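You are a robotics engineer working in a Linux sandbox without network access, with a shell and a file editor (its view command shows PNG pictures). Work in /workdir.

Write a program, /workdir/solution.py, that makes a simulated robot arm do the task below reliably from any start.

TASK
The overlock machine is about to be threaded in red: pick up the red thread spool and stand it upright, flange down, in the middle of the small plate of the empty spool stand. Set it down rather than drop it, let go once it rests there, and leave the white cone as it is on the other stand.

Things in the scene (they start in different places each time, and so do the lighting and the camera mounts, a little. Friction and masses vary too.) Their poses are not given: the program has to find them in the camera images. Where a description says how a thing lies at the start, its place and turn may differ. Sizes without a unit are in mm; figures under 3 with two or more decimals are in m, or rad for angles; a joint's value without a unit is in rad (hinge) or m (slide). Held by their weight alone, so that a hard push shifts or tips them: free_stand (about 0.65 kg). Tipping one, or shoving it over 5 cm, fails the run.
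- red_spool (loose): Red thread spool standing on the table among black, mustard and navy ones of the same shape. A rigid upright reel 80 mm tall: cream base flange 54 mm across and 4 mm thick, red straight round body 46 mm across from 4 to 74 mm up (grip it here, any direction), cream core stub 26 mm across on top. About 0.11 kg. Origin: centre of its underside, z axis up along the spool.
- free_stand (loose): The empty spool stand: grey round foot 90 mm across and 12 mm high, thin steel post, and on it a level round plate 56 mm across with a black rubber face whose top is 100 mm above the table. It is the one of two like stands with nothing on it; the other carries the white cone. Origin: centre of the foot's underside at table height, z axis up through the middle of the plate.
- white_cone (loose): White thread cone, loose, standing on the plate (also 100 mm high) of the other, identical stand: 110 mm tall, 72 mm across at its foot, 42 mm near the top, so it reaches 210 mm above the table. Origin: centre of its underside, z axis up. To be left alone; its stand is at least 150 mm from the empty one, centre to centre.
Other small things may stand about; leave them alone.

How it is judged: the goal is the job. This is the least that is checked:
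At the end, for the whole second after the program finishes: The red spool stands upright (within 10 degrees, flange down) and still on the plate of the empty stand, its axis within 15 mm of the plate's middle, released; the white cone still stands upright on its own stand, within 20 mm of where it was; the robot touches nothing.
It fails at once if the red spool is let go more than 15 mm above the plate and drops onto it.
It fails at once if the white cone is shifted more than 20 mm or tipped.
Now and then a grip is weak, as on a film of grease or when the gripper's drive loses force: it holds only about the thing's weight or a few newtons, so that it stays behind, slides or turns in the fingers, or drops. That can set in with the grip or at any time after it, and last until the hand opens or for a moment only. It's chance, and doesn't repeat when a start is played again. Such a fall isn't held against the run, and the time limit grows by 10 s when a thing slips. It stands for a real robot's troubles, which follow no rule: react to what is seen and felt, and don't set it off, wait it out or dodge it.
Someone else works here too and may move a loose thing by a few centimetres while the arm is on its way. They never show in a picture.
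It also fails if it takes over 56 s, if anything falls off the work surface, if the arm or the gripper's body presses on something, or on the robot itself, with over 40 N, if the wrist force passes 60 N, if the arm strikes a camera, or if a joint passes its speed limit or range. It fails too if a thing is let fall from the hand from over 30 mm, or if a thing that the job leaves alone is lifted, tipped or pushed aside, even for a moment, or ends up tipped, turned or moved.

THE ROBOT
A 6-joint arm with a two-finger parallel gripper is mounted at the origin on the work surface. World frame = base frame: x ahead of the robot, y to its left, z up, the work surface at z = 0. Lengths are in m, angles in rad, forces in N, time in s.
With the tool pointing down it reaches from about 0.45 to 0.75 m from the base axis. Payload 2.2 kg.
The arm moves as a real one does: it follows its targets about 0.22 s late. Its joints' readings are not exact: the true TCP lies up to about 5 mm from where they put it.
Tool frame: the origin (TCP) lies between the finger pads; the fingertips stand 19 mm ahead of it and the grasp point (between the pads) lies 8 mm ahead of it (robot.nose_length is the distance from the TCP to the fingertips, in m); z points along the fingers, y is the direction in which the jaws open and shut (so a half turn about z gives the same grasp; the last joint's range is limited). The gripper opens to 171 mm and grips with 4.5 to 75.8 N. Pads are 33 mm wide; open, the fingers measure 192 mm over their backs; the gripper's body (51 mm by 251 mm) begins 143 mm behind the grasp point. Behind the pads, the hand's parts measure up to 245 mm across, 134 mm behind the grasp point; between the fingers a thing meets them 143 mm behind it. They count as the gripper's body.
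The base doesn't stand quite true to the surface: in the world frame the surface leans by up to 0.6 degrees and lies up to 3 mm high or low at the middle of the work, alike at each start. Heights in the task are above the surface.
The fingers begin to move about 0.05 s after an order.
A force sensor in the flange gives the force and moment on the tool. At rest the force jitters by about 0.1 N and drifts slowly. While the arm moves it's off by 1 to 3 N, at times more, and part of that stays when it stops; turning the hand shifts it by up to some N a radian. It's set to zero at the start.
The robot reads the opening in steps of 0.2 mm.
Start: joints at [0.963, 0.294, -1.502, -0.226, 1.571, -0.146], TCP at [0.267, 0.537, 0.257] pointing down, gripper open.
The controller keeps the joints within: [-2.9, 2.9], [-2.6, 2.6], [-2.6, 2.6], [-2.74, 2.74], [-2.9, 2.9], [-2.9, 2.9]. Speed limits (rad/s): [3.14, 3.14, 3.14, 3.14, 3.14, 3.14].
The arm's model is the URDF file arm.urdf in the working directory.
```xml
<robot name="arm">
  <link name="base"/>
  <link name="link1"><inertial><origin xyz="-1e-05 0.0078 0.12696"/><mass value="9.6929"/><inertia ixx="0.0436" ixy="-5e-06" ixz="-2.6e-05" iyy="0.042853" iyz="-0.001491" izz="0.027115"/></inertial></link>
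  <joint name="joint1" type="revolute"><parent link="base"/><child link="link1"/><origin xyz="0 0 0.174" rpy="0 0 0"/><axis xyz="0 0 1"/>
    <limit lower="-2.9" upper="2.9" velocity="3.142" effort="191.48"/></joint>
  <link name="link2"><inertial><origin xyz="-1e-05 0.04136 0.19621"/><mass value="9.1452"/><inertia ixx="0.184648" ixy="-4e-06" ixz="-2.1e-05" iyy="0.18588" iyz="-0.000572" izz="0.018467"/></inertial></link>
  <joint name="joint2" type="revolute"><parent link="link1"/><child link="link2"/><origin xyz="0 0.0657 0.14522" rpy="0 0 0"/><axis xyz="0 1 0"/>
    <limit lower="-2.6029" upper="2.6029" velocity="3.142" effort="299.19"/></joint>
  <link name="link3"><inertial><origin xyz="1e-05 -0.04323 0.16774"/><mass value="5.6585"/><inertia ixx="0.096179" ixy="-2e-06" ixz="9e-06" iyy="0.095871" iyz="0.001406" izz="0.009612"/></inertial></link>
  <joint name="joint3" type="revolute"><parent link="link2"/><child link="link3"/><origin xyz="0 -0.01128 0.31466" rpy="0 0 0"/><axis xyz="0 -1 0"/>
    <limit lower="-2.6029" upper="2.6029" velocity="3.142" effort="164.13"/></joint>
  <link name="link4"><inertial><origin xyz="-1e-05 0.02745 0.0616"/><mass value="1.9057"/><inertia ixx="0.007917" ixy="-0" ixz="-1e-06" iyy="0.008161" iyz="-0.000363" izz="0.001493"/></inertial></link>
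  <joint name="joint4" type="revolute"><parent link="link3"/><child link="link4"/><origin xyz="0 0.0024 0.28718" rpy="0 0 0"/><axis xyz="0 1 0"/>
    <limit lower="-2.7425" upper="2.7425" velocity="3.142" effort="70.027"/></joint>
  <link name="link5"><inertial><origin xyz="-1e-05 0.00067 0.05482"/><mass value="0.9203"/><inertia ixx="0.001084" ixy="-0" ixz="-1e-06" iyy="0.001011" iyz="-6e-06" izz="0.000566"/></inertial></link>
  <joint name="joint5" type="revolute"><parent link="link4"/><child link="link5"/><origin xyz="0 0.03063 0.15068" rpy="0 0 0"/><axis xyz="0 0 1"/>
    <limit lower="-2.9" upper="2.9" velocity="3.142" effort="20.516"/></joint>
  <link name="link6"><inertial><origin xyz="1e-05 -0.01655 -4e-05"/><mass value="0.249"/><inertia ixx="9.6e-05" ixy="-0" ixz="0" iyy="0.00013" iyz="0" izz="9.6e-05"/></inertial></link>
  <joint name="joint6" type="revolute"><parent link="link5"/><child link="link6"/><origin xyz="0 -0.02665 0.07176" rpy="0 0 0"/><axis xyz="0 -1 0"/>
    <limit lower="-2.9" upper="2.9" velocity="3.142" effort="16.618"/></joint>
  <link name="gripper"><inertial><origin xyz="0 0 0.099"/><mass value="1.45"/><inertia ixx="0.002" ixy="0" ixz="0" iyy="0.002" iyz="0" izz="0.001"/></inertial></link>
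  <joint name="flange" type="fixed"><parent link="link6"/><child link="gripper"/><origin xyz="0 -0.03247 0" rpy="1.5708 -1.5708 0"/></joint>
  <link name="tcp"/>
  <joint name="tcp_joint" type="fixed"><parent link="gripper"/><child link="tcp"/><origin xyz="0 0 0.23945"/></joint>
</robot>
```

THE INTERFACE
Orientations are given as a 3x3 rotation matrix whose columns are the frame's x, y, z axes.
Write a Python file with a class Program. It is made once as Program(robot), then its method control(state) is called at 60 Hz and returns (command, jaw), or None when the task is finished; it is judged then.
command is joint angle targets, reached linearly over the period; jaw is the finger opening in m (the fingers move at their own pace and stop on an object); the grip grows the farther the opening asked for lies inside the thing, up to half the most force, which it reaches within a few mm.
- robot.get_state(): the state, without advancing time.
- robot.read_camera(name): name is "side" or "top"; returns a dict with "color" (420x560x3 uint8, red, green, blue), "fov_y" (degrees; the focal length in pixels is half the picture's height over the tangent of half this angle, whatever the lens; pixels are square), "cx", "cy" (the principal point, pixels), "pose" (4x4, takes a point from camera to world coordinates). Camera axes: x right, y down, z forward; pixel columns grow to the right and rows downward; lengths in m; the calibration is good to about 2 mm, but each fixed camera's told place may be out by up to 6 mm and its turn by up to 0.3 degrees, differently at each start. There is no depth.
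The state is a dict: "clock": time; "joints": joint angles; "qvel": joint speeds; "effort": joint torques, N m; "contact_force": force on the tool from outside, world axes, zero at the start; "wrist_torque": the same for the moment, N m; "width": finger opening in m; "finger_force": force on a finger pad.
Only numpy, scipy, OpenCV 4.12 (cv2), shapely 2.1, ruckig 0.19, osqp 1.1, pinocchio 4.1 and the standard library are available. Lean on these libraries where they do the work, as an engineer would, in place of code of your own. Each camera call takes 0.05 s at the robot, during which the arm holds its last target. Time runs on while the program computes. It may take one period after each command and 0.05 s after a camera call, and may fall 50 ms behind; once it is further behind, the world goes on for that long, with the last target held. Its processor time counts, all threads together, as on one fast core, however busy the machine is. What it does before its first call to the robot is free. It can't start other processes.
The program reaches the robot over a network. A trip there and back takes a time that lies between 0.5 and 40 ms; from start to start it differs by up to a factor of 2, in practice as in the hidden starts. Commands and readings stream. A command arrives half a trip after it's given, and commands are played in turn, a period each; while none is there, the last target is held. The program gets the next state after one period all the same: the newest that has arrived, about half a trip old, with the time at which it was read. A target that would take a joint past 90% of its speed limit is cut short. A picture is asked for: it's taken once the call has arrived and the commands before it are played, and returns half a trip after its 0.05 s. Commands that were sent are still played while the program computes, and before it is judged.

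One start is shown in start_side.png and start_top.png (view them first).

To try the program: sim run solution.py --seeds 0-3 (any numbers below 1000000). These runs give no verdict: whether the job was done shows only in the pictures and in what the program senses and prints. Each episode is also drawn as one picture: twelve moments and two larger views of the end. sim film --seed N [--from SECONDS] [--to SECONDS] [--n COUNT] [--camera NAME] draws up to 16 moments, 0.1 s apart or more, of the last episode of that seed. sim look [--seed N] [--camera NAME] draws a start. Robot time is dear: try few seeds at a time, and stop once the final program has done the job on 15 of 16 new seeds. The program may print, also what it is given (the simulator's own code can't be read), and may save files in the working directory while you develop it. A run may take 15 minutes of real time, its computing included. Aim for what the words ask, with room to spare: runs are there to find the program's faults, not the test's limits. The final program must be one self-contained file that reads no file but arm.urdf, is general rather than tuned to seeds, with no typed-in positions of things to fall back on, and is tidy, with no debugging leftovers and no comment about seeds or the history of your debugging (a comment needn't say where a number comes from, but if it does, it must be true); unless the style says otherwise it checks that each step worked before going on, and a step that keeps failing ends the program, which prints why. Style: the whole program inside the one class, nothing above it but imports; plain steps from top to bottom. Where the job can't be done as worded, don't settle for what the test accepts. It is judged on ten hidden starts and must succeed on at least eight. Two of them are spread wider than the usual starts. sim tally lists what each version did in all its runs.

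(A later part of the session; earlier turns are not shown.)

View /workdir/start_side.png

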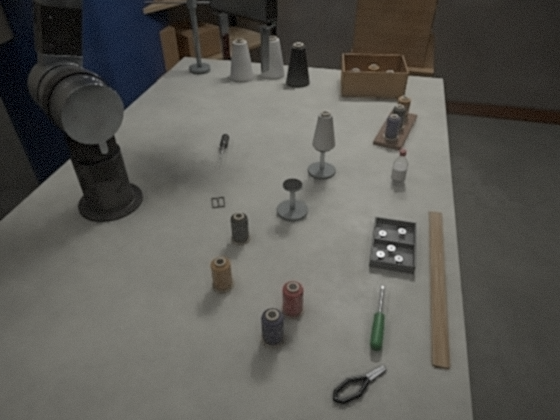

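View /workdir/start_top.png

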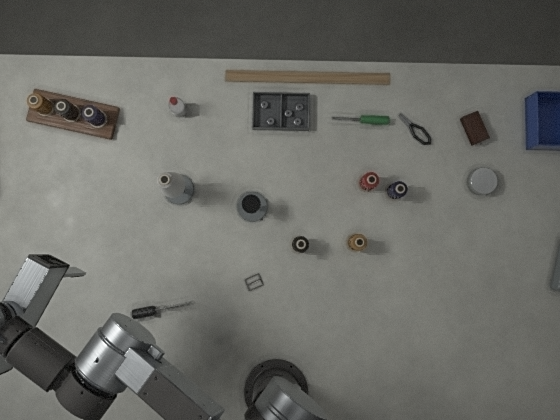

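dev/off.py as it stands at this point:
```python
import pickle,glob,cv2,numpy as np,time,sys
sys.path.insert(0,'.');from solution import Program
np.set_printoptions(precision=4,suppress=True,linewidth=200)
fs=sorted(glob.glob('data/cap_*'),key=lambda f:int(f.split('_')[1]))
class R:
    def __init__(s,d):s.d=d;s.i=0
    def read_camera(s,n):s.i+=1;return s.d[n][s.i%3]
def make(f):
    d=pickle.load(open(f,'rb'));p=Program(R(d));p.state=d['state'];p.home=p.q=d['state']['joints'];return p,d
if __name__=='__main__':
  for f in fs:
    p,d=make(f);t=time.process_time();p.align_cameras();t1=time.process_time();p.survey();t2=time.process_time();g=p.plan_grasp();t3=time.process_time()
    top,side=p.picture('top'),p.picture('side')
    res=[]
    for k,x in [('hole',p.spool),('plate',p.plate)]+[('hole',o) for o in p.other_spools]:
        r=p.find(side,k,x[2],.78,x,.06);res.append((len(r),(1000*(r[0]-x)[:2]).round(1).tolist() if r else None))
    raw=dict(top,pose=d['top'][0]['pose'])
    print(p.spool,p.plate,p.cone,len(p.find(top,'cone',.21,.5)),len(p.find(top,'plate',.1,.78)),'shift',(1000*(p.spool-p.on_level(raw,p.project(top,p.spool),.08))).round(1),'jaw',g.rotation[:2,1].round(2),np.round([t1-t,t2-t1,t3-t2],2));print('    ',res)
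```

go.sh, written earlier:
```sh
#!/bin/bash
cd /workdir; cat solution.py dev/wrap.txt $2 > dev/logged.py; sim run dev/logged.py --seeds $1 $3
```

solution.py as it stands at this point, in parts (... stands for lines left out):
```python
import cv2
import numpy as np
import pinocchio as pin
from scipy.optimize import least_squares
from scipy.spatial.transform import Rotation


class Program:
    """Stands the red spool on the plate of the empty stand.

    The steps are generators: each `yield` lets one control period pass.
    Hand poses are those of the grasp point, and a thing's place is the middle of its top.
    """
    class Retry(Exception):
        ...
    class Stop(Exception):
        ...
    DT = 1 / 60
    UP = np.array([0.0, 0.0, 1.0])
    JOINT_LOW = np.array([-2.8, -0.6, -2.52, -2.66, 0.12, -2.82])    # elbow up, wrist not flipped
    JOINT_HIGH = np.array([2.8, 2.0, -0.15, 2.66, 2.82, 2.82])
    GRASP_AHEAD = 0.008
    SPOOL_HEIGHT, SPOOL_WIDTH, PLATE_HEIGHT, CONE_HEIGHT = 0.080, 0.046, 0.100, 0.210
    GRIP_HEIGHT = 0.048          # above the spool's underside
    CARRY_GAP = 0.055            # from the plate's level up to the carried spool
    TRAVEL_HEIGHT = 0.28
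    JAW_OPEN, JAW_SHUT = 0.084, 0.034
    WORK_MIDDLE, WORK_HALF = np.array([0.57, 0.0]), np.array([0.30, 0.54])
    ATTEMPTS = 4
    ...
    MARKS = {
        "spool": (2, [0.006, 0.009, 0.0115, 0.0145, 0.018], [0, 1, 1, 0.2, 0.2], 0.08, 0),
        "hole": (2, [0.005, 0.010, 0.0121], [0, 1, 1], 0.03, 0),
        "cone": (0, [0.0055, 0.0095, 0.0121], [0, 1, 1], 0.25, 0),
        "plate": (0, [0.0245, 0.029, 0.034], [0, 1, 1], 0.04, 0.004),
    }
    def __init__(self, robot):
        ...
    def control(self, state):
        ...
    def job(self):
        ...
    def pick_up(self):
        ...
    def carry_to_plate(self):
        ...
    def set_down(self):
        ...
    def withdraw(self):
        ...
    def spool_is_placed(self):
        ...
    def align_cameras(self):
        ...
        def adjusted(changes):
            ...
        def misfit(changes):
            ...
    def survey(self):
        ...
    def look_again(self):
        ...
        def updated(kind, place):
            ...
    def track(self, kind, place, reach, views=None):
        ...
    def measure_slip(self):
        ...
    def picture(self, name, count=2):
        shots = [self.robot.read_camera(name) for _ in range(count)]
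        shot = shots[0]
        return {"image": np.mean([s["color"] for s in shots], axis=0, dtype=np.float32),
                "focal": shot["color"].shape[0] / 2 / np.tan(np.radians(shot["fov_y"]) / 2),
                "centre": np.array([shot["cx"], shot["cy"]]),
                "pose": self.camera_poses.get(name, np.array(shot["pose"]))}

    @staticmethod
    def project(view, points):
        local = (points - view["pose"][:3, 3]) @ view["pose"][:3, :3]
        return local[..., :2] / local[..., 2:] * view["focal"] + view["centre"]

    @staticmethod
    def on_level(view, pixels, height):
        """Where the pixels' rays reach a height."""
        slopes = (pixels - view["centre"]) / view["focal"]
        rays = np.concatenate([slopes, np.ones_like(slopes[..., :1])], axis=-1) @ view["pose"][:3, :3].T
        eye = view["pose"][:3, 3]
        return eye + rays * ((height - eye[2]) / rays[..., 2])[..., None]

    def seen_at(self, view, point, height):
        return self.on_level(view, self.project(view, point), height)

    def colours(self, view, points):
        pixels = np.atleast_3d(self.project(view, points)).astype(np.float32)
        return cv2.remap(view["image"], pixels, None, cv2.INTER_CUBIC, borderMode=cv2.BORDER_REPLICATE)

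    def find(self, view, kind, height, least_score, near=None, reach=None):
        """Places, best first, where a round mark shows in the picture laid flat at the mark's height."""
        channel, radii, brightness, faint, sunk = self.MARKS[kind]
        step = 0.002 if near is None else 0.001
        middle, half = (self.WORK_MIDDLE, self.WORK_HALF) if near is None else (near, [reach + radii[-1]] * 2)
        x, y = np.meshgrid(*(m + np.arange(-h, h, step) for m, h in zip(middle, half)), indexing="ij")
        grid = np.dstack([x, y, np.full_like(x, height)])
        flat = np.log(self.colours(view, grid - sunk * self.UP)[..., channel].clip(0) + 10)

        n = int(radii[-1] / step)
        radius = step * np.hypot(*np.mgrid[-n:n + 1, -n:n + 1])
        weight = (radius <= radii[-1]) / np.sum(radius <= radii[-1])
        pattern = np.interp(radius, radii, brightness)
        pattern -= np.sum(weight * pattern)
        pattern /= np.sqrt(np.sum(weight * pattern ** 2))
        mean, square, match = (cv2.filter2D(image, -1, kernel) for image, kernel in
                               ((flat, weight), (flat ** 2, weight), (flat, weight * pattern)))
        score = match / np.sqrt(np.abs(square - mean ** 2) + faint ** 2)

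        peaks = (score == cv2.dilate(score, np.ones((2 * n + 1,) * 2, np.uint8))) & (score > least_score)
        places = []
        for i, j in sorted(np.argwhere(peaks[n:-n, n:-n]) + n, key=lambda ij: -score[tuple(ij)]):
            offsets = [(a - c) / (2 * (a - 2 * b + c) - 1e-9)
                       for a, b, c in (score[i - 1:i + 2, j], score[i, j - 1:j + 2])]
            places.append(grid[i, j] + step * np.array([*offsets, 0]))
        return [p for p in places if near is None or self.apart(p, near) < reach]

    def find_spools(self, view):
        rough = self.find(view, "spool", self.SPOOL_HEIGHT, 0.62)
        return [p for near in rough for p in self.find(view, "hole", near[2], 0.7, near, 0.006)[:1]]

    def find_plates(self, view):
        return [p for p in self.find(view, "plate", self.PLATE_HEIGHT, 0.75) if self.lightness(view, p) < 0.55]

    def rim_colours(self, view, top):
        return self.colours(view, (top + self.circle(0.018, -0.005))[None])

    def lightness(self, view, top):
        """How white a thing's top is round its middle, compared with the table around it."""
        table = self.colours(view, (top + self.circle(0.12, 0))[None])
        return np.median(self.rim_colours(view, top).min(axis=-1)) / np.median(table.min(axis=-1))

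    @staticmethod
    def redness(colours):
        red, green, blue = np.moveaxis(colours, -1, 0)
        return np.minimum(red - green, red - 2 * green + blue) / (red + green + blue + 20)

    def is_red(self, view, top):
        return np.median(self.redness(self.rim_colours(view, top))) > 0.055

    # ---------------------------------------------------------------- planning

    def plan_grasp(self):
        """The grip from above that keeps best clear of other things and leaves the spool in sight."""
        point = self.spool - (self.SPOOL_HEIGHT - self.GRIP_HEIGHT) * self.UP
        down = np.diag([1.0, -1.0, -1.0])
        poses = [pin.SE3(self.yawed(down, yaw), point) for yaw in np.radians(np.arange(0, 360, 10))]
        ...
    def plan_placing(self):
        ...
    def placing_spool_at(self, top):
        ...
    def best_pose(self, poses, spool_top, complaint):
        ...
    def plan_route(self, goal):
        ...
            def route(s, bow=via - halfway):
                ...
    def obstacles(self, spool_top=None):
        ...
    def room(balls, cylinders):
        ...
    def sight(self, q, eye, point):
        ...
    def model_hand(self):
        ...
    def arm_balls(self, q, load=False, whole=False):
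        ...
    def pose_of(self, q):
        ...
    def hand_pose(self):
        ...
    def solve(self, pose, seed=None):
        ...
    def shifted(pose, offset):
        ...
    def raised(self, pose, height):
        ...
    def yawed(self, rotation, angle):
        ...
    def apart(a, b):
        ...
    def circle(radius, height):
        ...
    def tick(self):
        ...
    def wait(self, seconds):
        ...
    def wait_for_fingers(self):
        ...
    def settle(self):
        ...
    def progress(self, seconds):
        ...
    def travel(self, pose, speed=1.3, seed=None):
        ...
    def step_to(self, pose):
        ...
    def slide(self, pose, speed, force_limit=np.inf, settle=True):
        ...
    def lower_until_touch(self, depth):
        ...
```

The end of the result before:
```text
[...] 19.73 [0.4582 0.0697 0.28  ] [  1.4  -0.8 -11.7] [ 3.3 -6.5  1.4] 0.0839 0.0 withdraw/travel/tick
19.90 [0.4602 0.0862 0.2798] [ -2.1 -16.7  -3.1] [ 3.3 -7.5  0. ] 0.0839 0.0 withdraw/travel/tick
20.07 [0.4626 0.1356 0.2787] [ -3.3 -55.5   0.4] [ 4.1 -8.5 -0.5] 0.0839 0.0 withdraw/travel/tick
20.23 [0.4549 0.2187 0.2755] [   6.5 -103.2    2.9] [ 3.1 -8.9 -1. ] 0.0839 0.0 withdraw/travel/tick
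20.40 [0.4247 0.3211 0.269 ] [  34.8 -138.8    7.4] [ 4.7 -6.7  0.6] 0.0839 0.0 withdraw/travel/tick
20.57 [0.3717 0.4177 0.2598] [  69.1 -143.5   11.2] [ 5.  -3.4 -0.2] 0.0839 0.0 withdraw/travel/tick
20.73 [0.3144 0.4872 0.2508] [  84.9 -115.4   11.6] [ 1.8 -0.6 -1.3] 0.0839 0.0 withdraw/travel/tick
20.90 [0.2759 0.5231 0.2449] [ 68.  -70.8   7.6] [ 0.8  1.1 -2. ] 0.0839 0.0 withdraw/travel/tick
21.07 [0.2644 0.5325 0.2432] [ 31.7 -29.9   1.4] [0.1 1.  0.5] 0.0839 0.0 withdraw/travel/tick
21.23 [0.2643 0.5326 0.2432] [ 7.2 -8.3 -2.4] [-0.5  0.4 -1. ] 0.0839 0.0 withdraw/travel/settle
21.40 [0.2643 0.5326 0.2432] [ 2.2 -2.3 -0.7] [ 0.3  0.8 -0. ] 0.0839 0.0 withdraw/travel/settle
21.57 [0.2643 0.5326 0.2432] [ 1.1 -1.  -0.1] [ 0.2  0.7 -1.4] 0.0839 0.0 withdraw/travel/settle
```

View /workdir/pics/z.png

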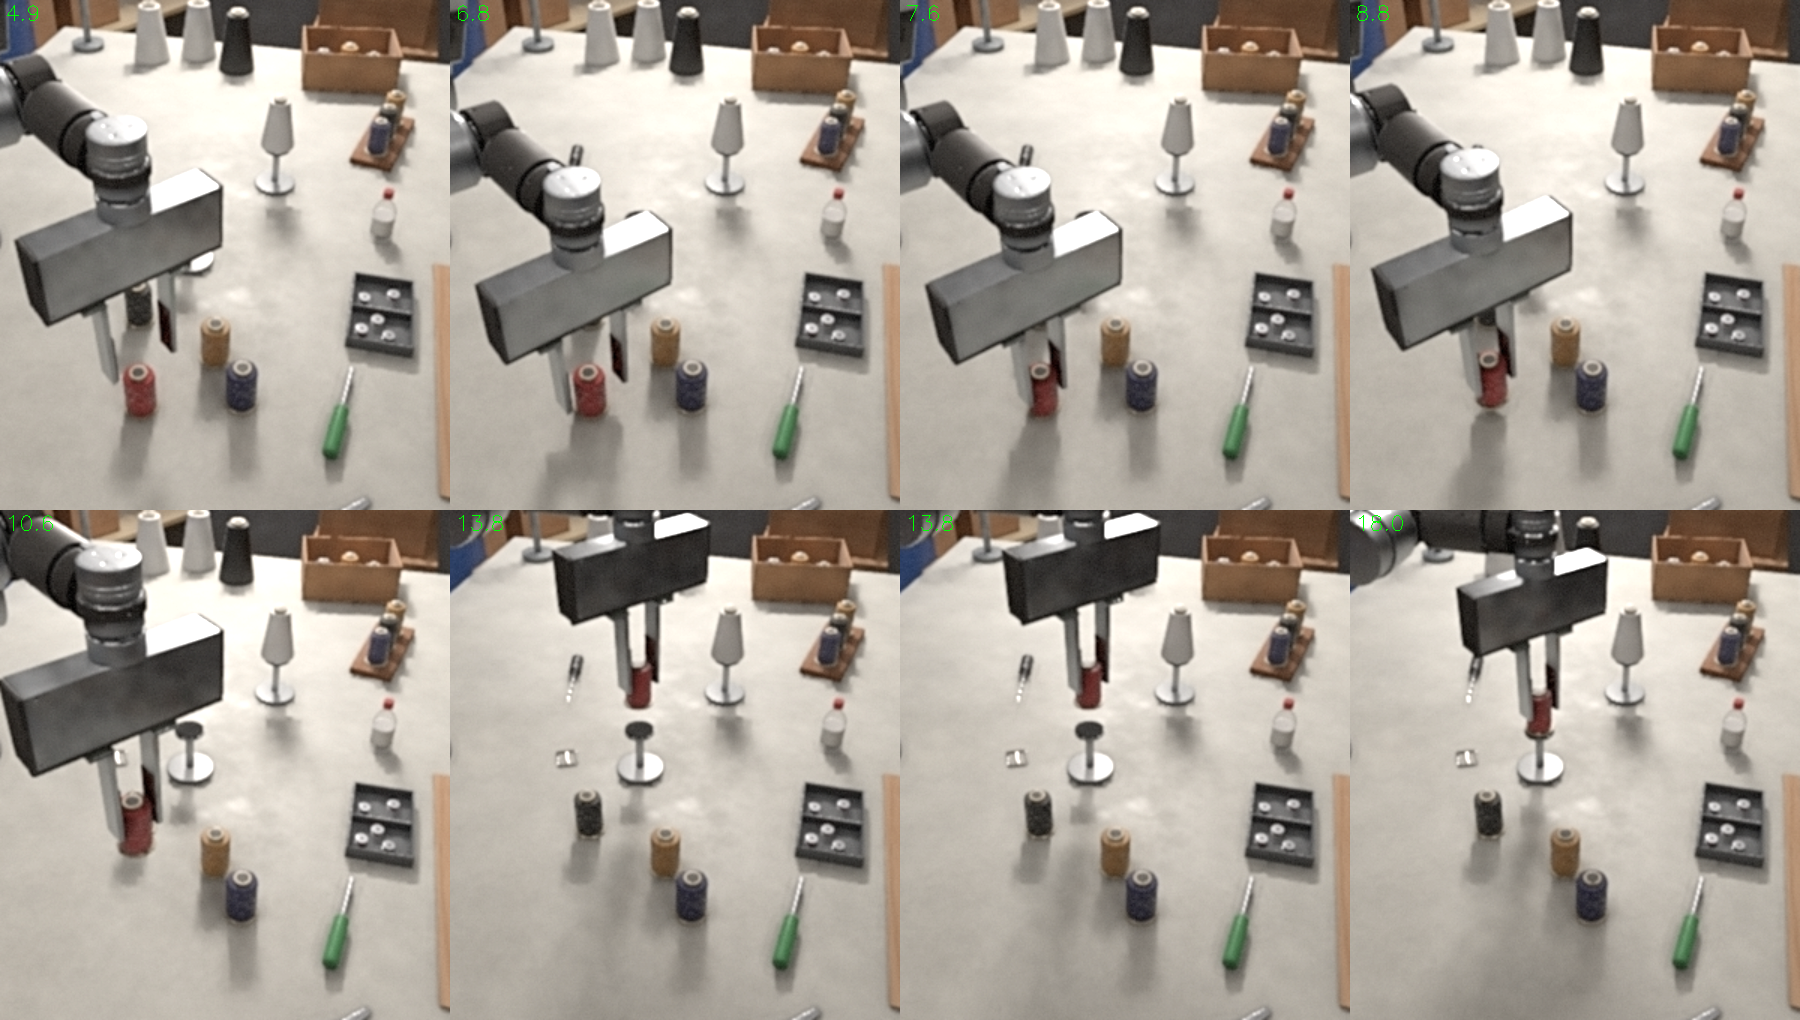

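```bash
cd /workdir; cat > dev/drop.txt <<'E'
    n=0
    def meddle(s,r):
        if s.phase().startswith("carry_to_plate/travel") or s.n: s.n+=1
        if 55<s.n<75: return r[0],0.052
        return r
E
dev/go.sh 2-5 dev/drop.txt
```

```text
seed 2: ran (18.17 s, 0.24 s of it while the program computed)
  peaks (forces smoothed over 0.04 s; joint_speed as a share of its limit): {'wrist_N': 2.35, 'joint_speed': 0.39}; upsets: ['red_spool was moved 19 mm at 4.0 s']
  printed:
     0.00 survey [ 0.6229 -0.2318  0.08  ] [0. 0. 1.] [0.4872 0.0331 0.1   ] [0.5776 0.3465 0.21  ] 3
     4.80 look moved= True missed [] [ 0.0165 -0.0087] [0. 0.]
     8.58 track pick_up [9.1 5.7]
     9.78 slip mm -0.1 w 0.0455 f 37.9
    Stopped: the red spool isn't to be seen
    16.64 END spool [ 0.6394 -0.2405  0.08  ] plate [0.4873 0.0331 0.1   ] off mm [ 152.  -273.6]
    /workdir/data/run_1799215179_9006.pkl
seed 3: ran (17.66 s, 0.14 s of it while the program computed)
  peaks (forces smoothed over 0.04 s; joint_speed as a share of its limit): {'wrist_N': 2.5, 'joint_speed': 0.39}; upsets: ['red_spool was moved 25 mm at 1.9 s']
  printed:
     0.00 survey [ 0.5029 -0.0284  0.08  ] [0. 0. 1.] [0.5304 0.3869 0.1   ] [0.4868 0.0998 0.21  ] 3
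     4.25 look moved= True missed [] [-0.0122  0.0211] [0. 0.]
     8.09 track pick_up [3.5 1.4]
     9.31 slip mm -0.2 w 0.0455 f 37.9
    Stopped: the red spool isn't to be seen
    16.11 END spool [ 0.4907 -0.0073  0.08  ] plate [0.5304 0.3869 0.1   ] off mm [ -39.7 -394.3]
    /workdir/data/run_1799215178_9007.pkl
seed 4: ran (16.82 s, 0.25 s of it while the program computed)
  peaks (forces smoothed over 0.04 s; joint_speed as a share of its limit): {'wrist_N': 2.59, 'joint_speed': 0.4}
  printed:
     0.00 survey [ 0.6422 -0.2155  0.08  ] [0. 0. 1.] [0.5043 0.0769 0.1   ] [0.6126 0.3527 0.21  ] 3
     7.39 track pick_up [0.3 0.2]
     8.60 slip mm 0.1 w 0.0455 f 37.9
    Stopped: the red spool isn't to be seen
    15.28 END spool [ 0.6422 -0.2155  0.08  ] plate [0.5043 0.0769 0.1   ] off mm [ 137.9 -292.3]
    /workdir/data/run_1799215176_9010.pkl
seed 5: ran (16.32 s, 0.25 s of it while the program computed)
  peaks (forces smoothed over 0.04 s; joint_speed as a share of its limit): {'wrist_N': 4.39, 'joint_speed': 0.62}
  printed:
     0.00 survey [ 0.6013 -0.2176  0.08  ] [0. 0. 1.] [0.4997 0.3959 0.1   ] [0.5023 0.1066 0.21  ] 3
     7.30 track pick_up [3.5 0.9]
     8.48 slip mm -0.5 w 0.0455 f 37.9
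    Stopped: the red spool isn't to be seen
    14.81 END spool [ 0.6013 -0.2176  0.08  ] plate [0.4997 0.396  0.1   ] off mm [ 101.6 -613.5]
    /workdir/data/run_1799215176_9014.pkl
seed 2 drawn, picture: /workdir/pics/film_18_2.png
seed 3 drawn, picture: /workdir/pics/film_18_3.png
seed 4 drawn, picture: /workdir/pics/film_18_4.png
seed 5 drawn, picture: /workdir/pics/film_18_5.png
4 run
```

```bash
cd /workdir; cat > dev/p6.py <<'E'
import sys;sys.path.insert(0,'dev')
from off import *
o=[]
for f in sys.argv[1:]:
    log,pics=pickle.load(open(f,'rb'))
    o.append(cv2.resize([v for t,n,v,q in pics if n=='top'][-1]['image'][100:320,120:480,::-1],None,fx=2.6,fy=2.6,interpolation=cv2.INTER_CUBIC))
cv2.imwrite('pics/z.png',cv2.convertScaleAbs(np.vstack([np.hstack(o[:2]),np.hstack(o[2:])]),alpha=1.4))
E
python3 dev/p6.py data/run_*_90{06,07,10,14}.pkl; sim film --seed 4 --from 11.3 --to 15.5 --n 16
```

View /workdir/pics/z.png

View /workdir/pics/film_18_2.png

```text
picture: /workdir/pics/part_0_4.png
```

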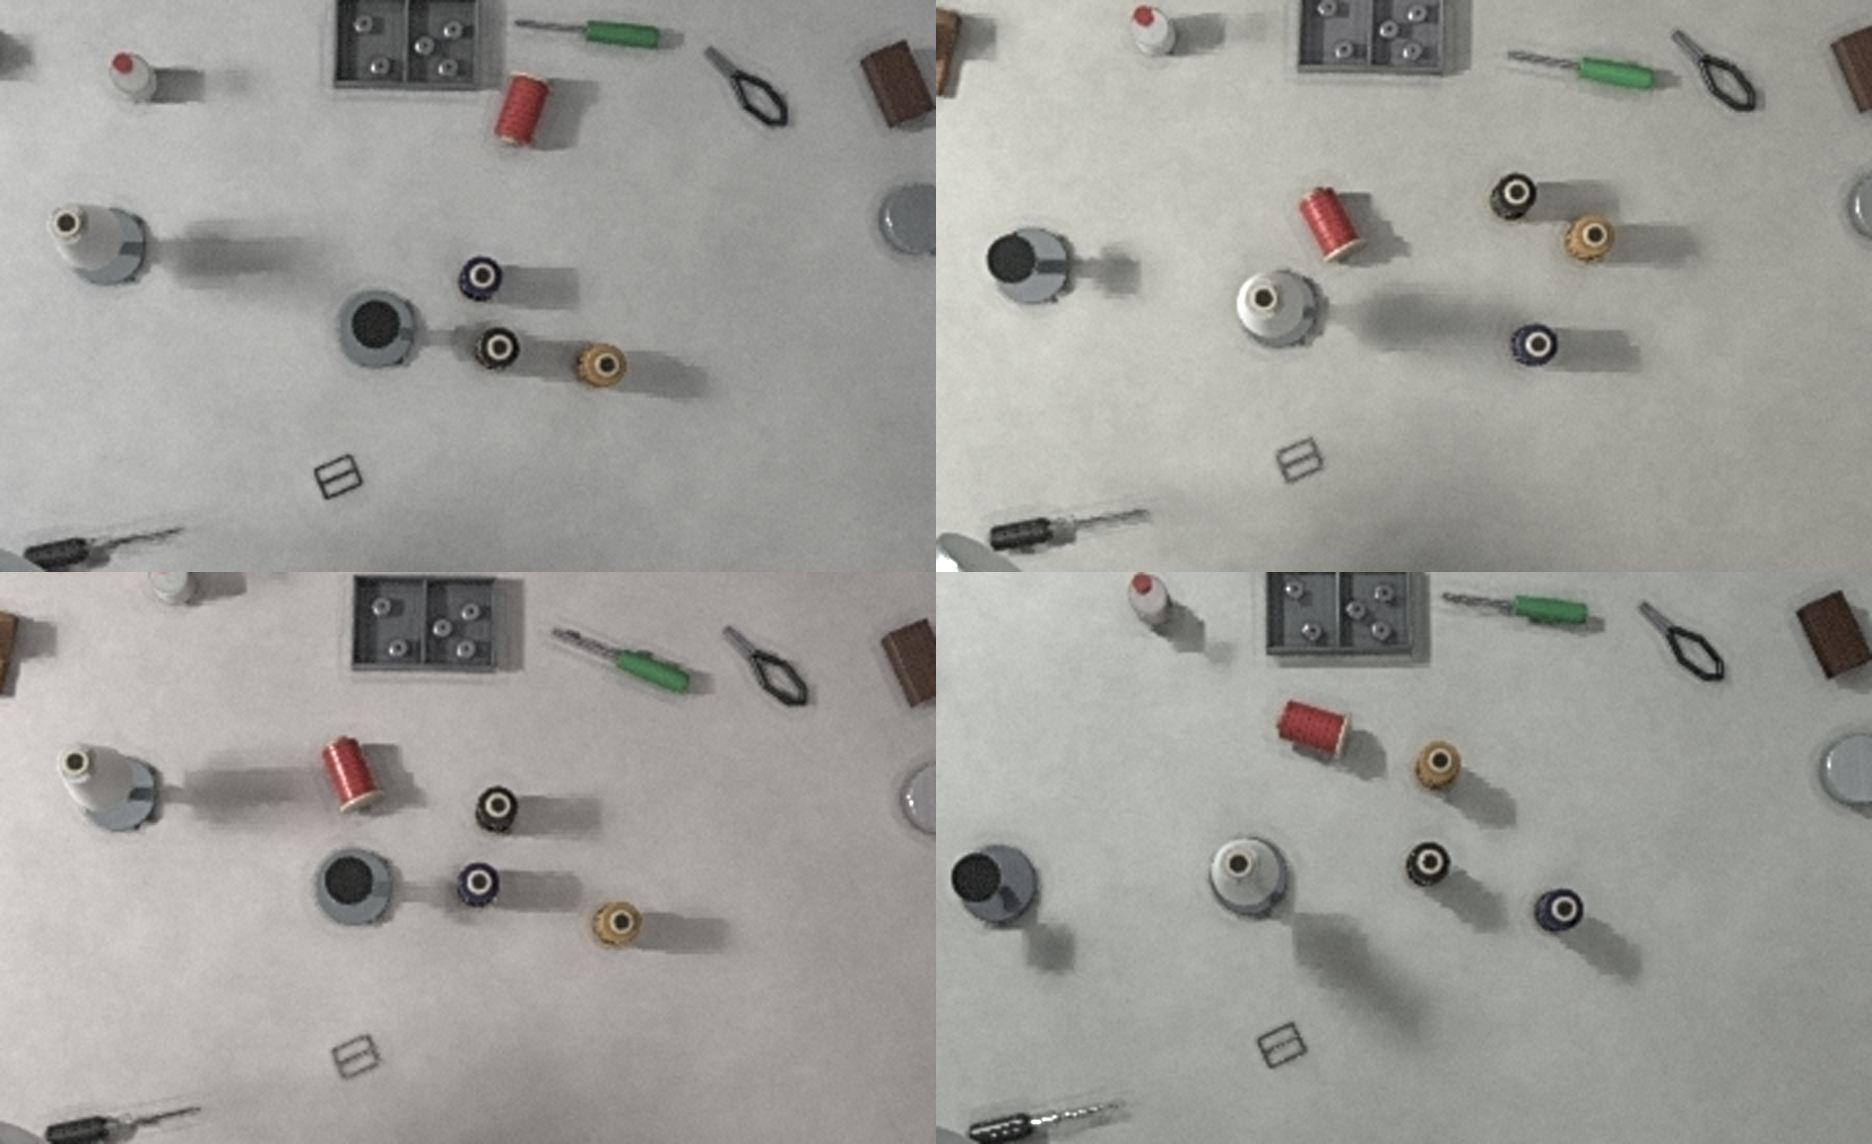

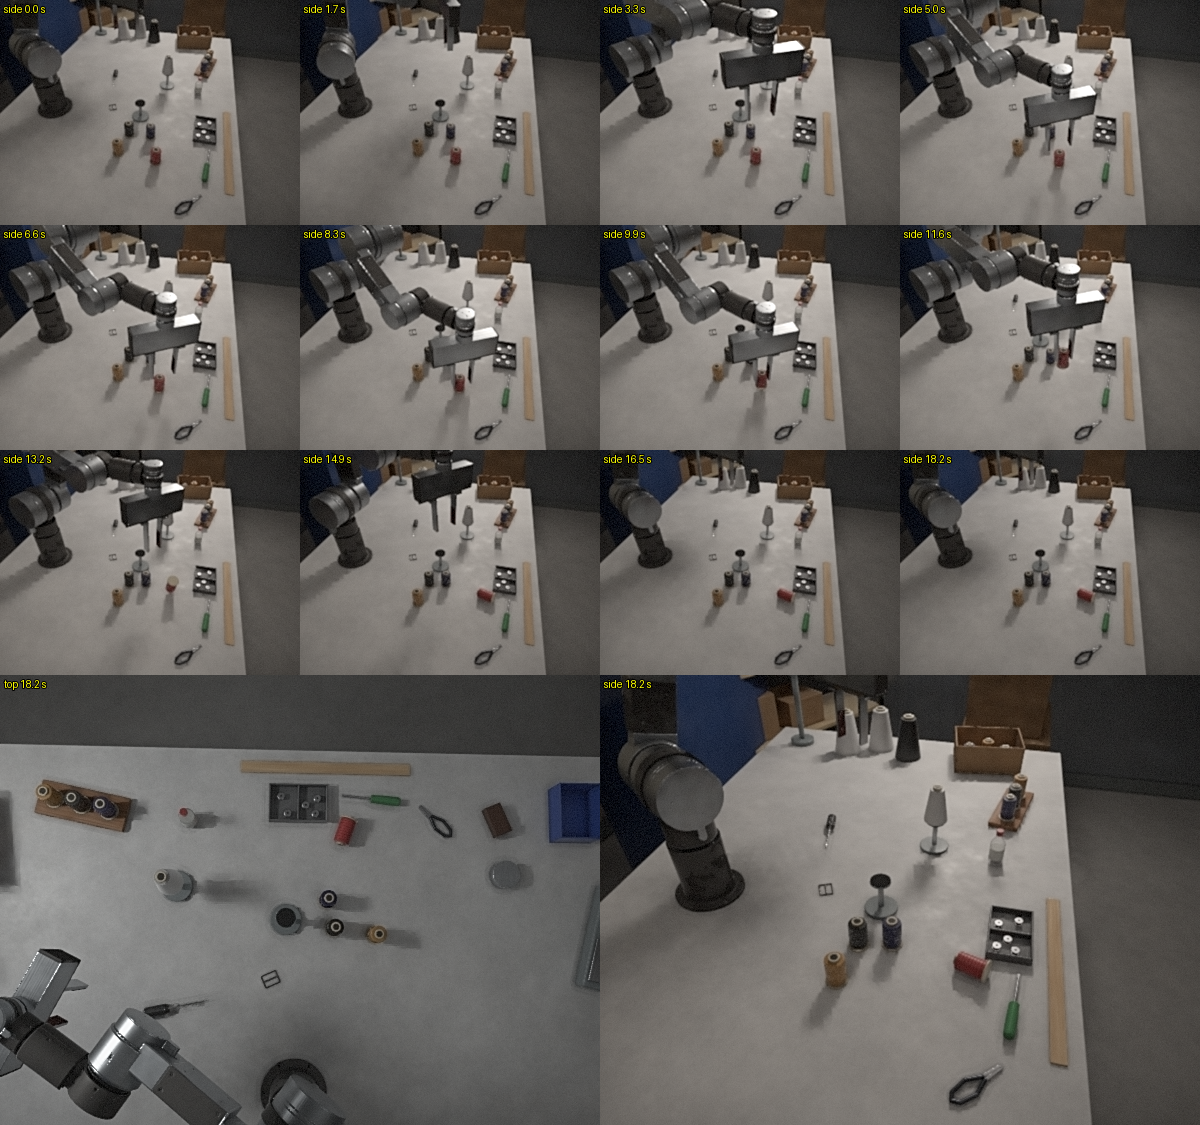

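```bash
cd /workdir; cat > dev/p7.py <<'E'
import sys;sys.path.insert(0,'dev')
from off import *
p=Program(None);cols=[]
for f in sorted(glob.glob('data/run_*')):
    log,pics=pickle.load(open(f,'rb'))
    S=[x for x in pics if x[1]=='side']
    for t,n,v,q in ([S[2],S[3],S[6],S[-1]] if len(cols)<8 else [S[-3],S[-1]]):
        u=p.project(v,p.pose_of(q).translation).astype(int);im=v['image'][u[1]-35:u[1]+25,u[0]-25:u[0]+25].astype(np.float32)
        R,G,B=np.moveaxis(im,-1,0);d=np.minimum(R-G,R-2*G+B)
        g=lambda a:np.dstack([a.clip(0,255)]*3)
        cols.append(cv2.resize(np.vstack([(im[...,::-1]*1.5).clip(0,255),g(d*5),g(d/(R+G+B+100)*1500)]),None,fx=4,fy=4,interpolation=0))
cv2.imwrite('pics/z.png',np.vstack([np.hstack(cols[:8]),np.hstack(cols[8:16])]))
E
python3 dev/p7.py
```

View /workdir/pics/z.png

```text
[ WARN:0@0.868] global loadsave.cpp:1063 imwrite_ Unsupported depth image for selected encoder is fallbacked to CV_8U.
```

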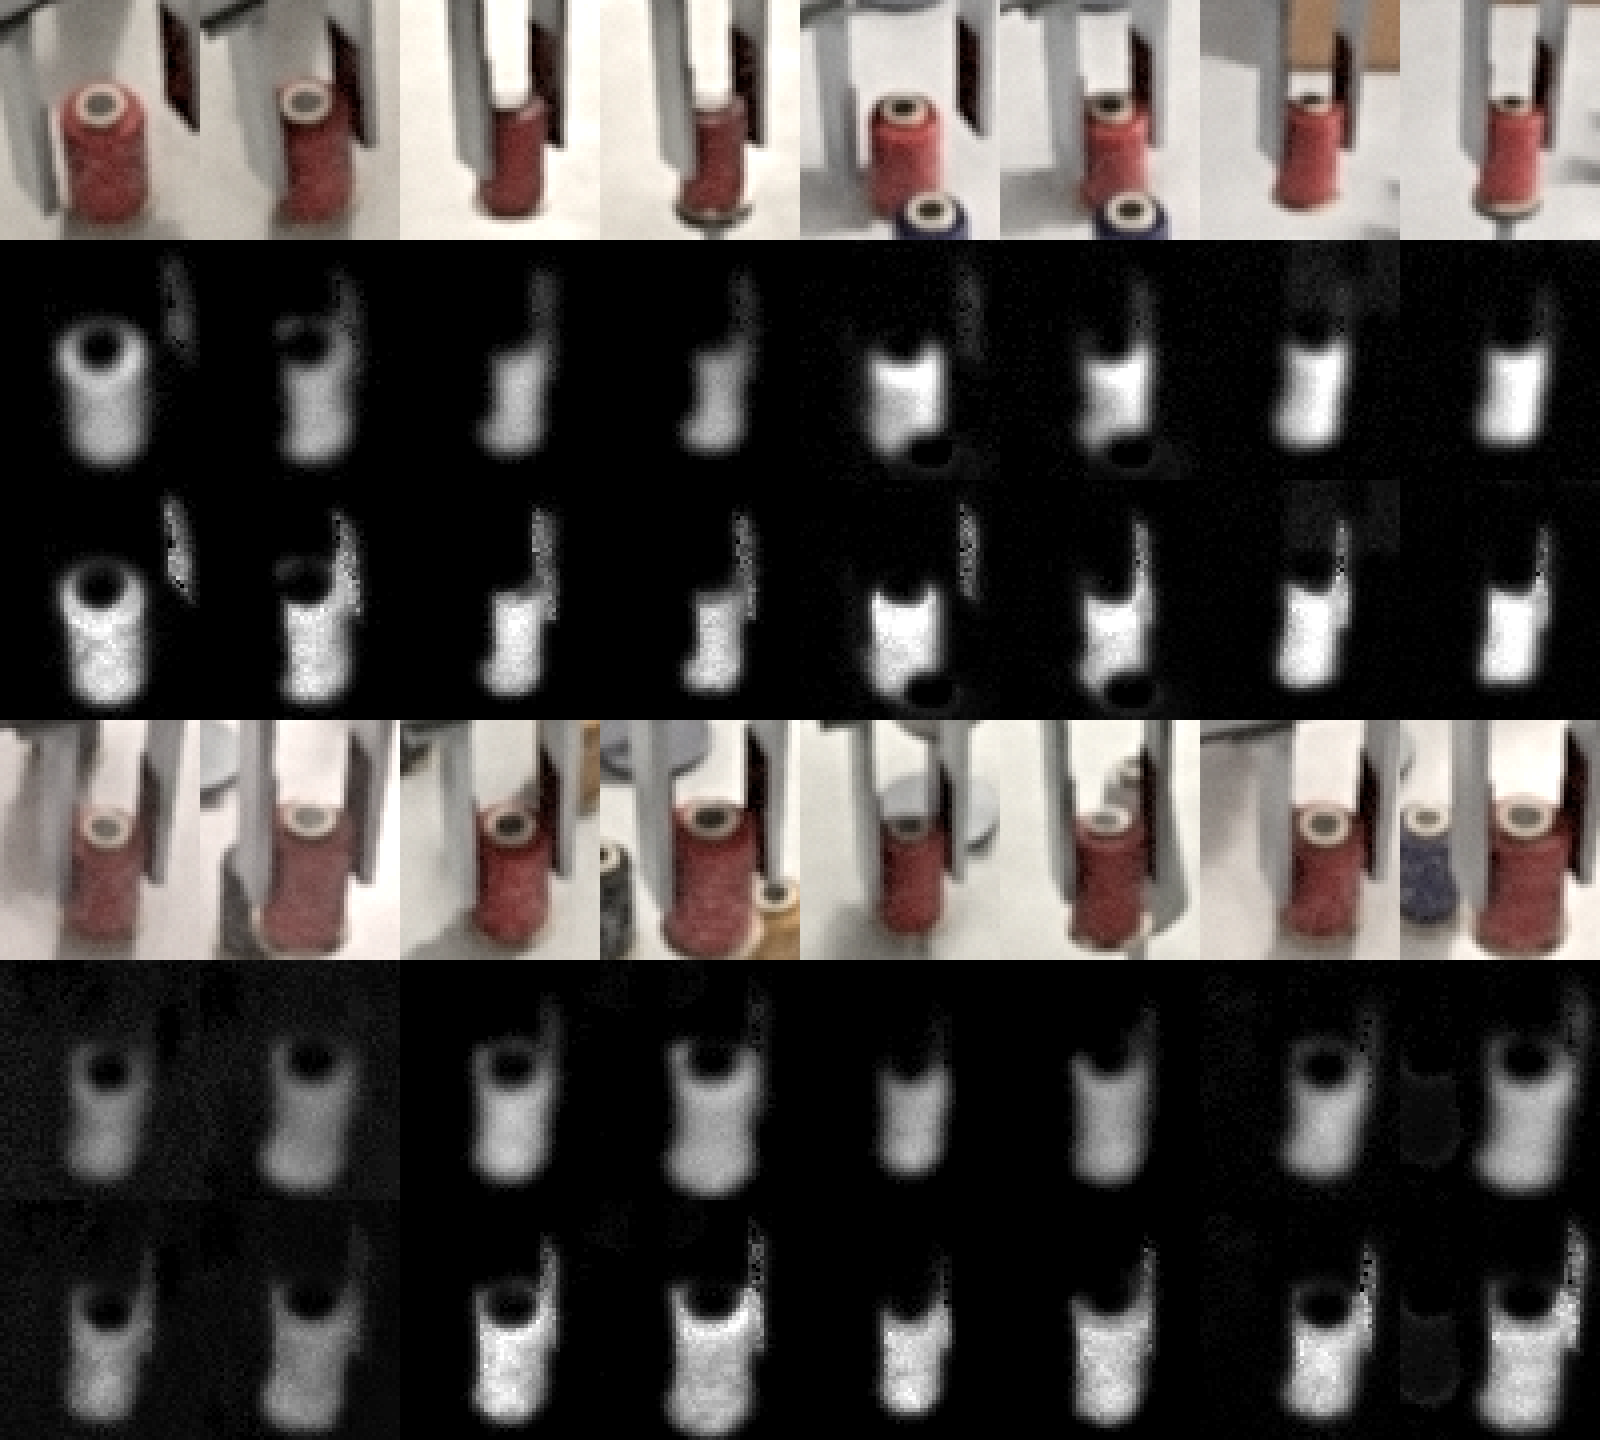

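```bash
cd /workdir; python3 - <<'E'
s=open('solution.py').read()
a=s.index("    @staticmethod\n    def redness");b=s.index("    # ---------------------------------------------------------------- planning")
s=s[:a]+'''    @staticmethod
    def redness(colours):
        red, green, blue = np.moveaxis(colours, -1, 0)
        return np.minimum(red - green, red - 2 * green + blue)

    def is_red(self, view, top):
        rim = self.rim_colours(view, top)
        return np.median(self.redness(rim) / rim.sum(axis=-1)) > 0.06

    def outline(self, view, top, axis, radius, depths, pixels):
        """How far the pixels lie inside the outline of a cylinder on the spool's axis."""
        across = null_space(axis[None]).T
        ring = self.circle(radius, 0)[:, :2] @ across
        points = self.project(view, np.vstack([top - depth * axis + ring for depth in depths]))
        sides = ConvexHull(points).equations
        return -np.max(pixels @ sides[:, :2].T + sides[:, 2], axis=1)

    def fit_spool(self, views, top, axis, spread, turn=(0, 0, 0)):
        """Fits the spool's red outline, from a guess that may be off by `spread` along the world's
        axes and by `turn` about them. Gives its top and axis, or None if too little red shows."""
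        middle = top - self.SPOOL_HEIGHT / 2 * axis
        patches = []
        for view in views:
            scale = view["focal"] / np.linalg.norm(middle - view["pose"][:3, 3])
            half = int((0.06 + 2 * max(spread)) * scale)
            centre = np.round(self.project(view, middle))
            red = self.redness(cv2.getRectSubPix(view["image"], (2 * half + 1,) * 2, tuple(centre)))
            red -= np.median(red)
            level = np.sort(red, axis=None)[-int(0.0009 * scale ** 2)]
            if level > 11:
                pixels = np.dstack(np.meshgrid(*[np.arange(-half, half + 1)] * 2)) + centre
                patches.append((view, pixels, np.clip(2 * red / level - 0.5, 0, 1)))
        if not patches:
            return None

        def posed(x):
            turned = pin.exp3(x[3:] * turn) @ axis
            return middle + x[:3] * spread + self.SPOOL_HEIGHT / 2 * turned, turned

        def misfit(x, blur, shown):
            top, axis = posed(x)
            errors = [x]
            for view, pixels, red in shown:
                stub_in_front = axis @ (view["pose"][:3, 3] - middle) > 0
                cap = (0.013, (0, 0.006)) if stub_in_front else (0.027, (0.076, 0.080))
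                inside = np.minimum(self.outline(view, top, axis, 0.023, (0.007, 0.076), pixels),
                                    -self.outline(view, top, axis, *cap, pixels))
                error = red - expit(1.7 * inside / blur)
                errors.append(2 * np.where(error > 0, error, 0.5 * error))     # red may be hidden
            return np.concatenate(errors)

        x = np.zeros(6)
        for blur, stride in ((5, 3), (1.2, 1)):
            shown = [(view, pixels[::stride, ::stride].reshape(-1, 2),
                      cv2.GaussianBlur(red, (0, 0), blur - 1)[::stride, ::stride].ravel())
                     for view, pixels, red in patches]
            x = least_squares(misfit, x, args=(blur, shown), ftol=1e-3, xtol=1e-3, max_nfev=12).x
        return posed(x)

'''+s[b:]
s=s.replace("from scipy.optimize import least_squares\n","from scipy.linalg import null_space\nfrom scipy.optimize import least_squares\nfrom scipy.spatial import ConvexHull\n").replace("import Rotation\n","import Rotation\nfrom scipy.special import expit\n")
open('solution.py','w').write(s)
E
cat > dev/p8.py <<'E'
import sys;sys.path.insert(0,'dev')
from off import *
rng=np.random.default_rng(0)
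for f in fs:
    p,d=make(f);p.align_cameras();p.survey();v=p.picture('side');o=[]
    for k in range(3):
        a=rng.uniform(0,6.28);t=time.process_time()
        r=p.fit_spool([v],p.spool+.045*np.array([np.cos(a),np.sin(a),0]),p.UP,(.02,.02,0));o.append(None if r is None else (1000*(r[0]-p.spool)[:2]).round(1))
    print(o,round(time.process_time()-t,2))
p=Program(None);ims=[]
for f in sorted(glob.glob('data/run_*')):
    log,pics=pickle.load(open(f,'rb'));fl=lambda v:dict(v,image=v['image'].astype(np.float32))
    o=[]
    for t,n,v,q in [x for x in pics if x[1]=='side'][-5:]:
        top=p.pose_of(q).translation+[0,0,.032];r=p.fit_spool([fl(v)],top,p.UP,(.005,.005,.02));h=p.find(v:=fl(v),'hole',top[2],.78,top,.03)
        o.append(((1000*(r[0]-top)).round(0).tolist(),(1000*(h[0]-top))[:2].round(0).tolist() if h else None))
    print(o)
    if '_90' in f:
        v=fl([x for x in pics if x[1]=='top'][-1][2]);r=cv2.GaussianBlur(p.redness(v['image']),(0,0),6);j,i=np.unravel_index(r.argmax(),r.shape);c=p.on_level(v,np.array([i,j]),.025)
        ax=np.array([.7,.7,0]);t=time.process_time();top,ax=p.fit_spool([v],c+.04*ax,ax,(.01,.01,0),(0,0,1));print(top,ax,time.process_time()-t)
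        c=top-.04*ax;x,y=np.meshgrid(np.linspace(-.06,.06,400),np.linspace(-.045,.045,300));g=c+x[...,None]*ax+y[...,None]*np.cross(ax,p.UP)
        im=p.colours(v,g);ims.append(np.vstack([im[...,::-1]*1.4,np.dstack([(im[...,1]-im[...,2])*10+60]*3)]).clip(0,255).astype(np.uint8))
cv2.imwrite('pics/z.png',np.hstack(ims))
E
python3 dev/p8.py
```

View /workdir/pics/z.png

```text
[array([-0.4,  6. ]), array([-0.5,  6.6]), array([-0.4,  6.1])] 0.4
[array([-0.4,  3.1]), array([-0.4,  3.1]), array([-0.4,  3.1])] 0.31
[array([-0.4,  5. ]), array([-0.4,  5. ]), array([-0.4,  5. ])] 0.28
[array([-1. ,  3.7]), array([-1.1,  3.7]), array([-1.1,  3.8])] 0.32
[array([-0. ,  4.3]), array([-0. ,  4.4]), array([-0. ,  4.3])] 0.28
[array([-0.4,  5.2]), array([-0.3,  4.9]), array([-0.3,  5. ])] 0.32
[array([-1.5,  4.1]), array([-1.5,  4.1]), array([-1.5,  4. ])] 0.28
[array([-0.7,  4.2]), array([-0.7,  4. ]), array([-0.7,  4.1])] 0.31
[array([-1.5,  5. ]), array([-1.6,  5.2]), array([-1.5,  5. ])] 0.19
[array([-0.3,  2.8]), array([-0.4,  2.7]), array([-0.4,  2.7])] 0.35
[array([-0.6,  3. ]), array([-0.6,  3.1]), array([-0.6,  3.1])] 0.33
[array([-1.2,  3.9]), array([-1.3,  4.1]), array([-1.3,  4.1])] 0.29
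[([2.0, 9.0, -6.0], [2.0, 3.0]), ([2.0, 9.0, -3.0], [3.0, 2.0]), ([5.0, 7.0, 1.0], None), ([5.0, 7.0, 1.0], None), ([5.0, 5.0, 2.0], None)]
[([6.0, 6.0, 2.0], [3.0, 4.0]), ([6.0, 2.0, 6.0], [1.0, 7.0]), ([6.0, 3.0, 6.0], [1.0, 8.0]), ([6.0, 2.0, 7.0], [2.0, 8.0]), ([6.0, 3.0, 7.0], [2.0, 8.0])]
[([1.0, -0.0, -59.0], None), ([0.0, 4.0, 1.0], [1.0, 0.0]), ([1.0, 7.0, -4.0], [0.0, 0.0]), ([1.0, 8.0, -7.0], [0.0, -0.0]), ([1.0, 10.0, -9.0], [1.0, -0.0])]
[0.6725 0.1018 0.025 ] [0.9028 0.4061 0.    ] 0.22015911499999774
[([1.0, -1.0, -60.0], None), ([-0.0, 4.0, -2.0], [1.0, -0.0]), ([4.0, 8.0, -5.0], [4.0, 1.0]), ([4.0, 6.0, -3.0], [3.0, 1.0]), ([4.0, 5.0, -1.0], [3.0, 1.0])]
[0.6886 0.0721 0.025 ] [0.3267 0.9345 0.    ] 0.2552431370000008
[([0.0, 0.0, -61.0], None), ([-1.0, 4.0, -1.0], [0.0, 0.0]), ([5.0, 4.0, 1.0], [3.0, 1.0]), ([4.0, 6.0, -1.0], [3.0, 1.0]), ([4.0, 5.0, 1.0], None)]
[0.6217 0.0644 0.025 ] [0.8509 0.506  0.    ] 0.2036783270000022
[([0.0, 1.0, -62.0], None), ([-0.0, 3.0, -0.0], [-0.0, 0.0]), ([11.0, 9.0, -2.0], [9.0, 6.0]), ([10.0, 8.0, -1.0], [9.0, 5.0]), ([10.0, 12.0, -6.0], [9.0, 5.0])]
[ 0.7805 -0.1406  0.025 ] [ 0.9477 -0.2861  0.    ] 0.2928727870000003
```

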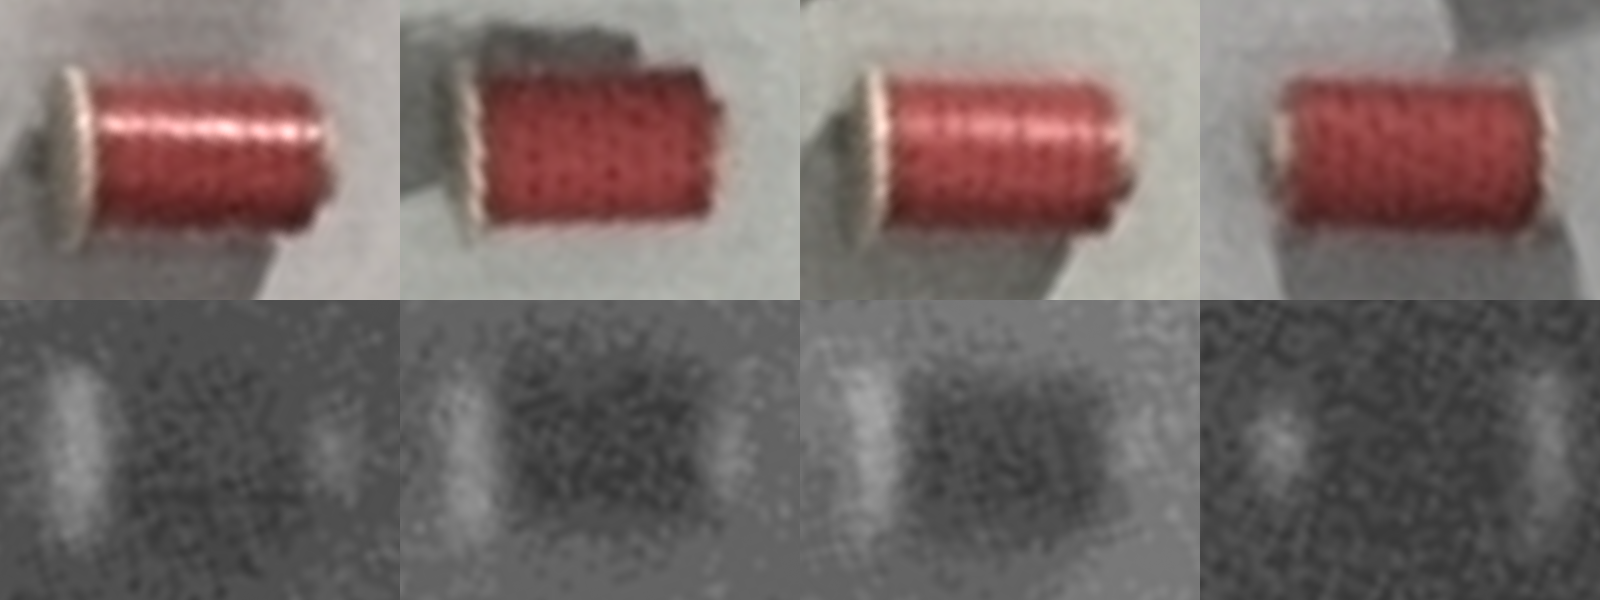

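```bash
cd /workdir; python3 - <<'E'
s=open('solution.py').read()
a=s.index("        def posed(x):");b=s.index("    # ---------------------------------------------------------------- planning")
s=s[:a]+'''        freedoms = np.diag([*spread, *turn])
        freedoms = freedoms[freedoms.any(axis=1)]

        def posed(x):
            change = x @ freedoms
            turned = pin.exp3(change[3:]) @ axis
            return middle + change[:3] + self.SPOOL_HEIGHT / 2 * turned, turned

        def misfit(x, blur, shown):
            top, axis = posed(x)
            errors = [x]
            for view, pixels, red in shown:
                stub_in_front = axis @ (view["pose"][:3, 3] - middle) > 0
                cap = (0.013, (0, 0.006)) if stub_in_front else (0.027, (0.076, 0.080))
                inside = np.minimum(self.outline(view, top, axis, RAD, (DA, DB), pixels),
                                    -self.outline(view, top, axis, *cap, pixels))
                error = red - expit(1.7 * inside / blur)
                errors.append(4 * np.where(error > 0, error, ASY * error))     # red may be hidden
            return np.concatenate(errors)

        x = np.zeros(len(freedoms))
        for blur, stride in ((5, 4), (1.4, 2)):
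            shown = [(view, pixels[::stride, ::stride].reshape(-1, 2),
                      cv2.GaussianBlur(red, (0, 0), blur - 0.6)[::stride, ::stride].ravel())
                     for view, pixels, red in patches]
            x = least_squares(misfit, x, args=(blur, shown), ftol=1e-3, xtol=1e-3, max_nfev=12).x
        return posed(x)

'''+s[b:]
open('solution.py','w').write(s)
E
cat > dev/p9.py <<'E'
import sys;sys.path.insert(0,'dev')
from off import *
import solution
rng=np.random.default_rng(0);C=[];H=[]
for f in fs:
    p,d=make(f);p.align_cameras();p.survey();C.append((p.picture('side'),p.spool))
for f in sorted(glob.glob('data/run_*')):
    log,pics=pickle.load(open(f,'rb'))
    for t,n,v,q in [x for x in pics if x[1]=='side'][3:]:
        v=dict(v,image=v['image'].astype(np.float32));top=p.pose_of(q).translation+[0,0,.032];h=p.find(v,'hole',top[2],.78,top,.02)
        if h:H.append((v,h[0]))
for P in [(.023,.007,.076,.5),(.023,.007,.072,.5),(.022,.007,.072,.5),(.022,.007,.072,.7),(.022,.004,.072,.5),(.022,.007,.070,.5),(.021,.007,.072,.5),(.022,.007,.072,.3)]:
    solution.RAD,solution.DA,solution.DB,solution.ASY=P;print(P,end=' ');t=time.process_time()
    for S in C,H:
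        e=np.array([1000*(p.fit_spool([v],x+[.02,.03,0],p.UP,(.02,.02,0))[0]-x)[:2] for v,x in S]);print(e.mean(0).round(1),e.std(0).round(1),abs(e).max().round(1),end=' | ')
    print((time.process_time()-t)/len(C+H))
E
python3 dev/p9.py
```

```text
(0.023, 0.007, 0.076, 0.5) [-0.7  4.4] [0.5 0.9] 5.8 | [1.9 4.1] [1.3 1.9] 9.3 | 0.04278062239999999
(0.023, 0.007, 0.072, 0.5) [-0.3  2.7] [0.4 0.8] 4.7 | [2.1 1.7] [1.2 1.3] 6.2 | 0.042639343285714254
(0.022, 0.007, 0.072, 0.5) [-0.2  2.1] [0.4 0.9] 4.5 | [2.3 1.1] [1.2 1.4] 6.0 | 0.041952119571428574
(0.022, 0.007, 0.072, 0.7) [-0.2  2.1] [0.4 1. ] 4.8 | [2.6 1.1] [1.2 1.4] 6.4 | 0.04306468240000001
(0.022, 0.004, 0.072, 0.5) [-0.1  2. ] [0.4 0.8] 4.0 | [2.4 1. ] [1.2 1.3] 5.5 | 0.040632638457142836
(0.022, 0.007, 0.07, 0.5) [-0.   1.4] [0.4 0.9] 3.9 | [ 2.5 -0.2] [1.2 1.4] 5.4 | 0.03999336537142858
(0.021, 0.007, 0.072, 0.5) [-0.1  1.7] [0.4 0.9] 4.2 | [2.7 0.4] [1.2 1.4] 5.9 | 0.043751967457142826
(0.022, 0.007, 0.072, 0.3) [-0.2  2.2] [0.4 0.8] 4.1 | [2.1 1.1] [1.2 1.3] 5.7 | 0.042880945628571455
```

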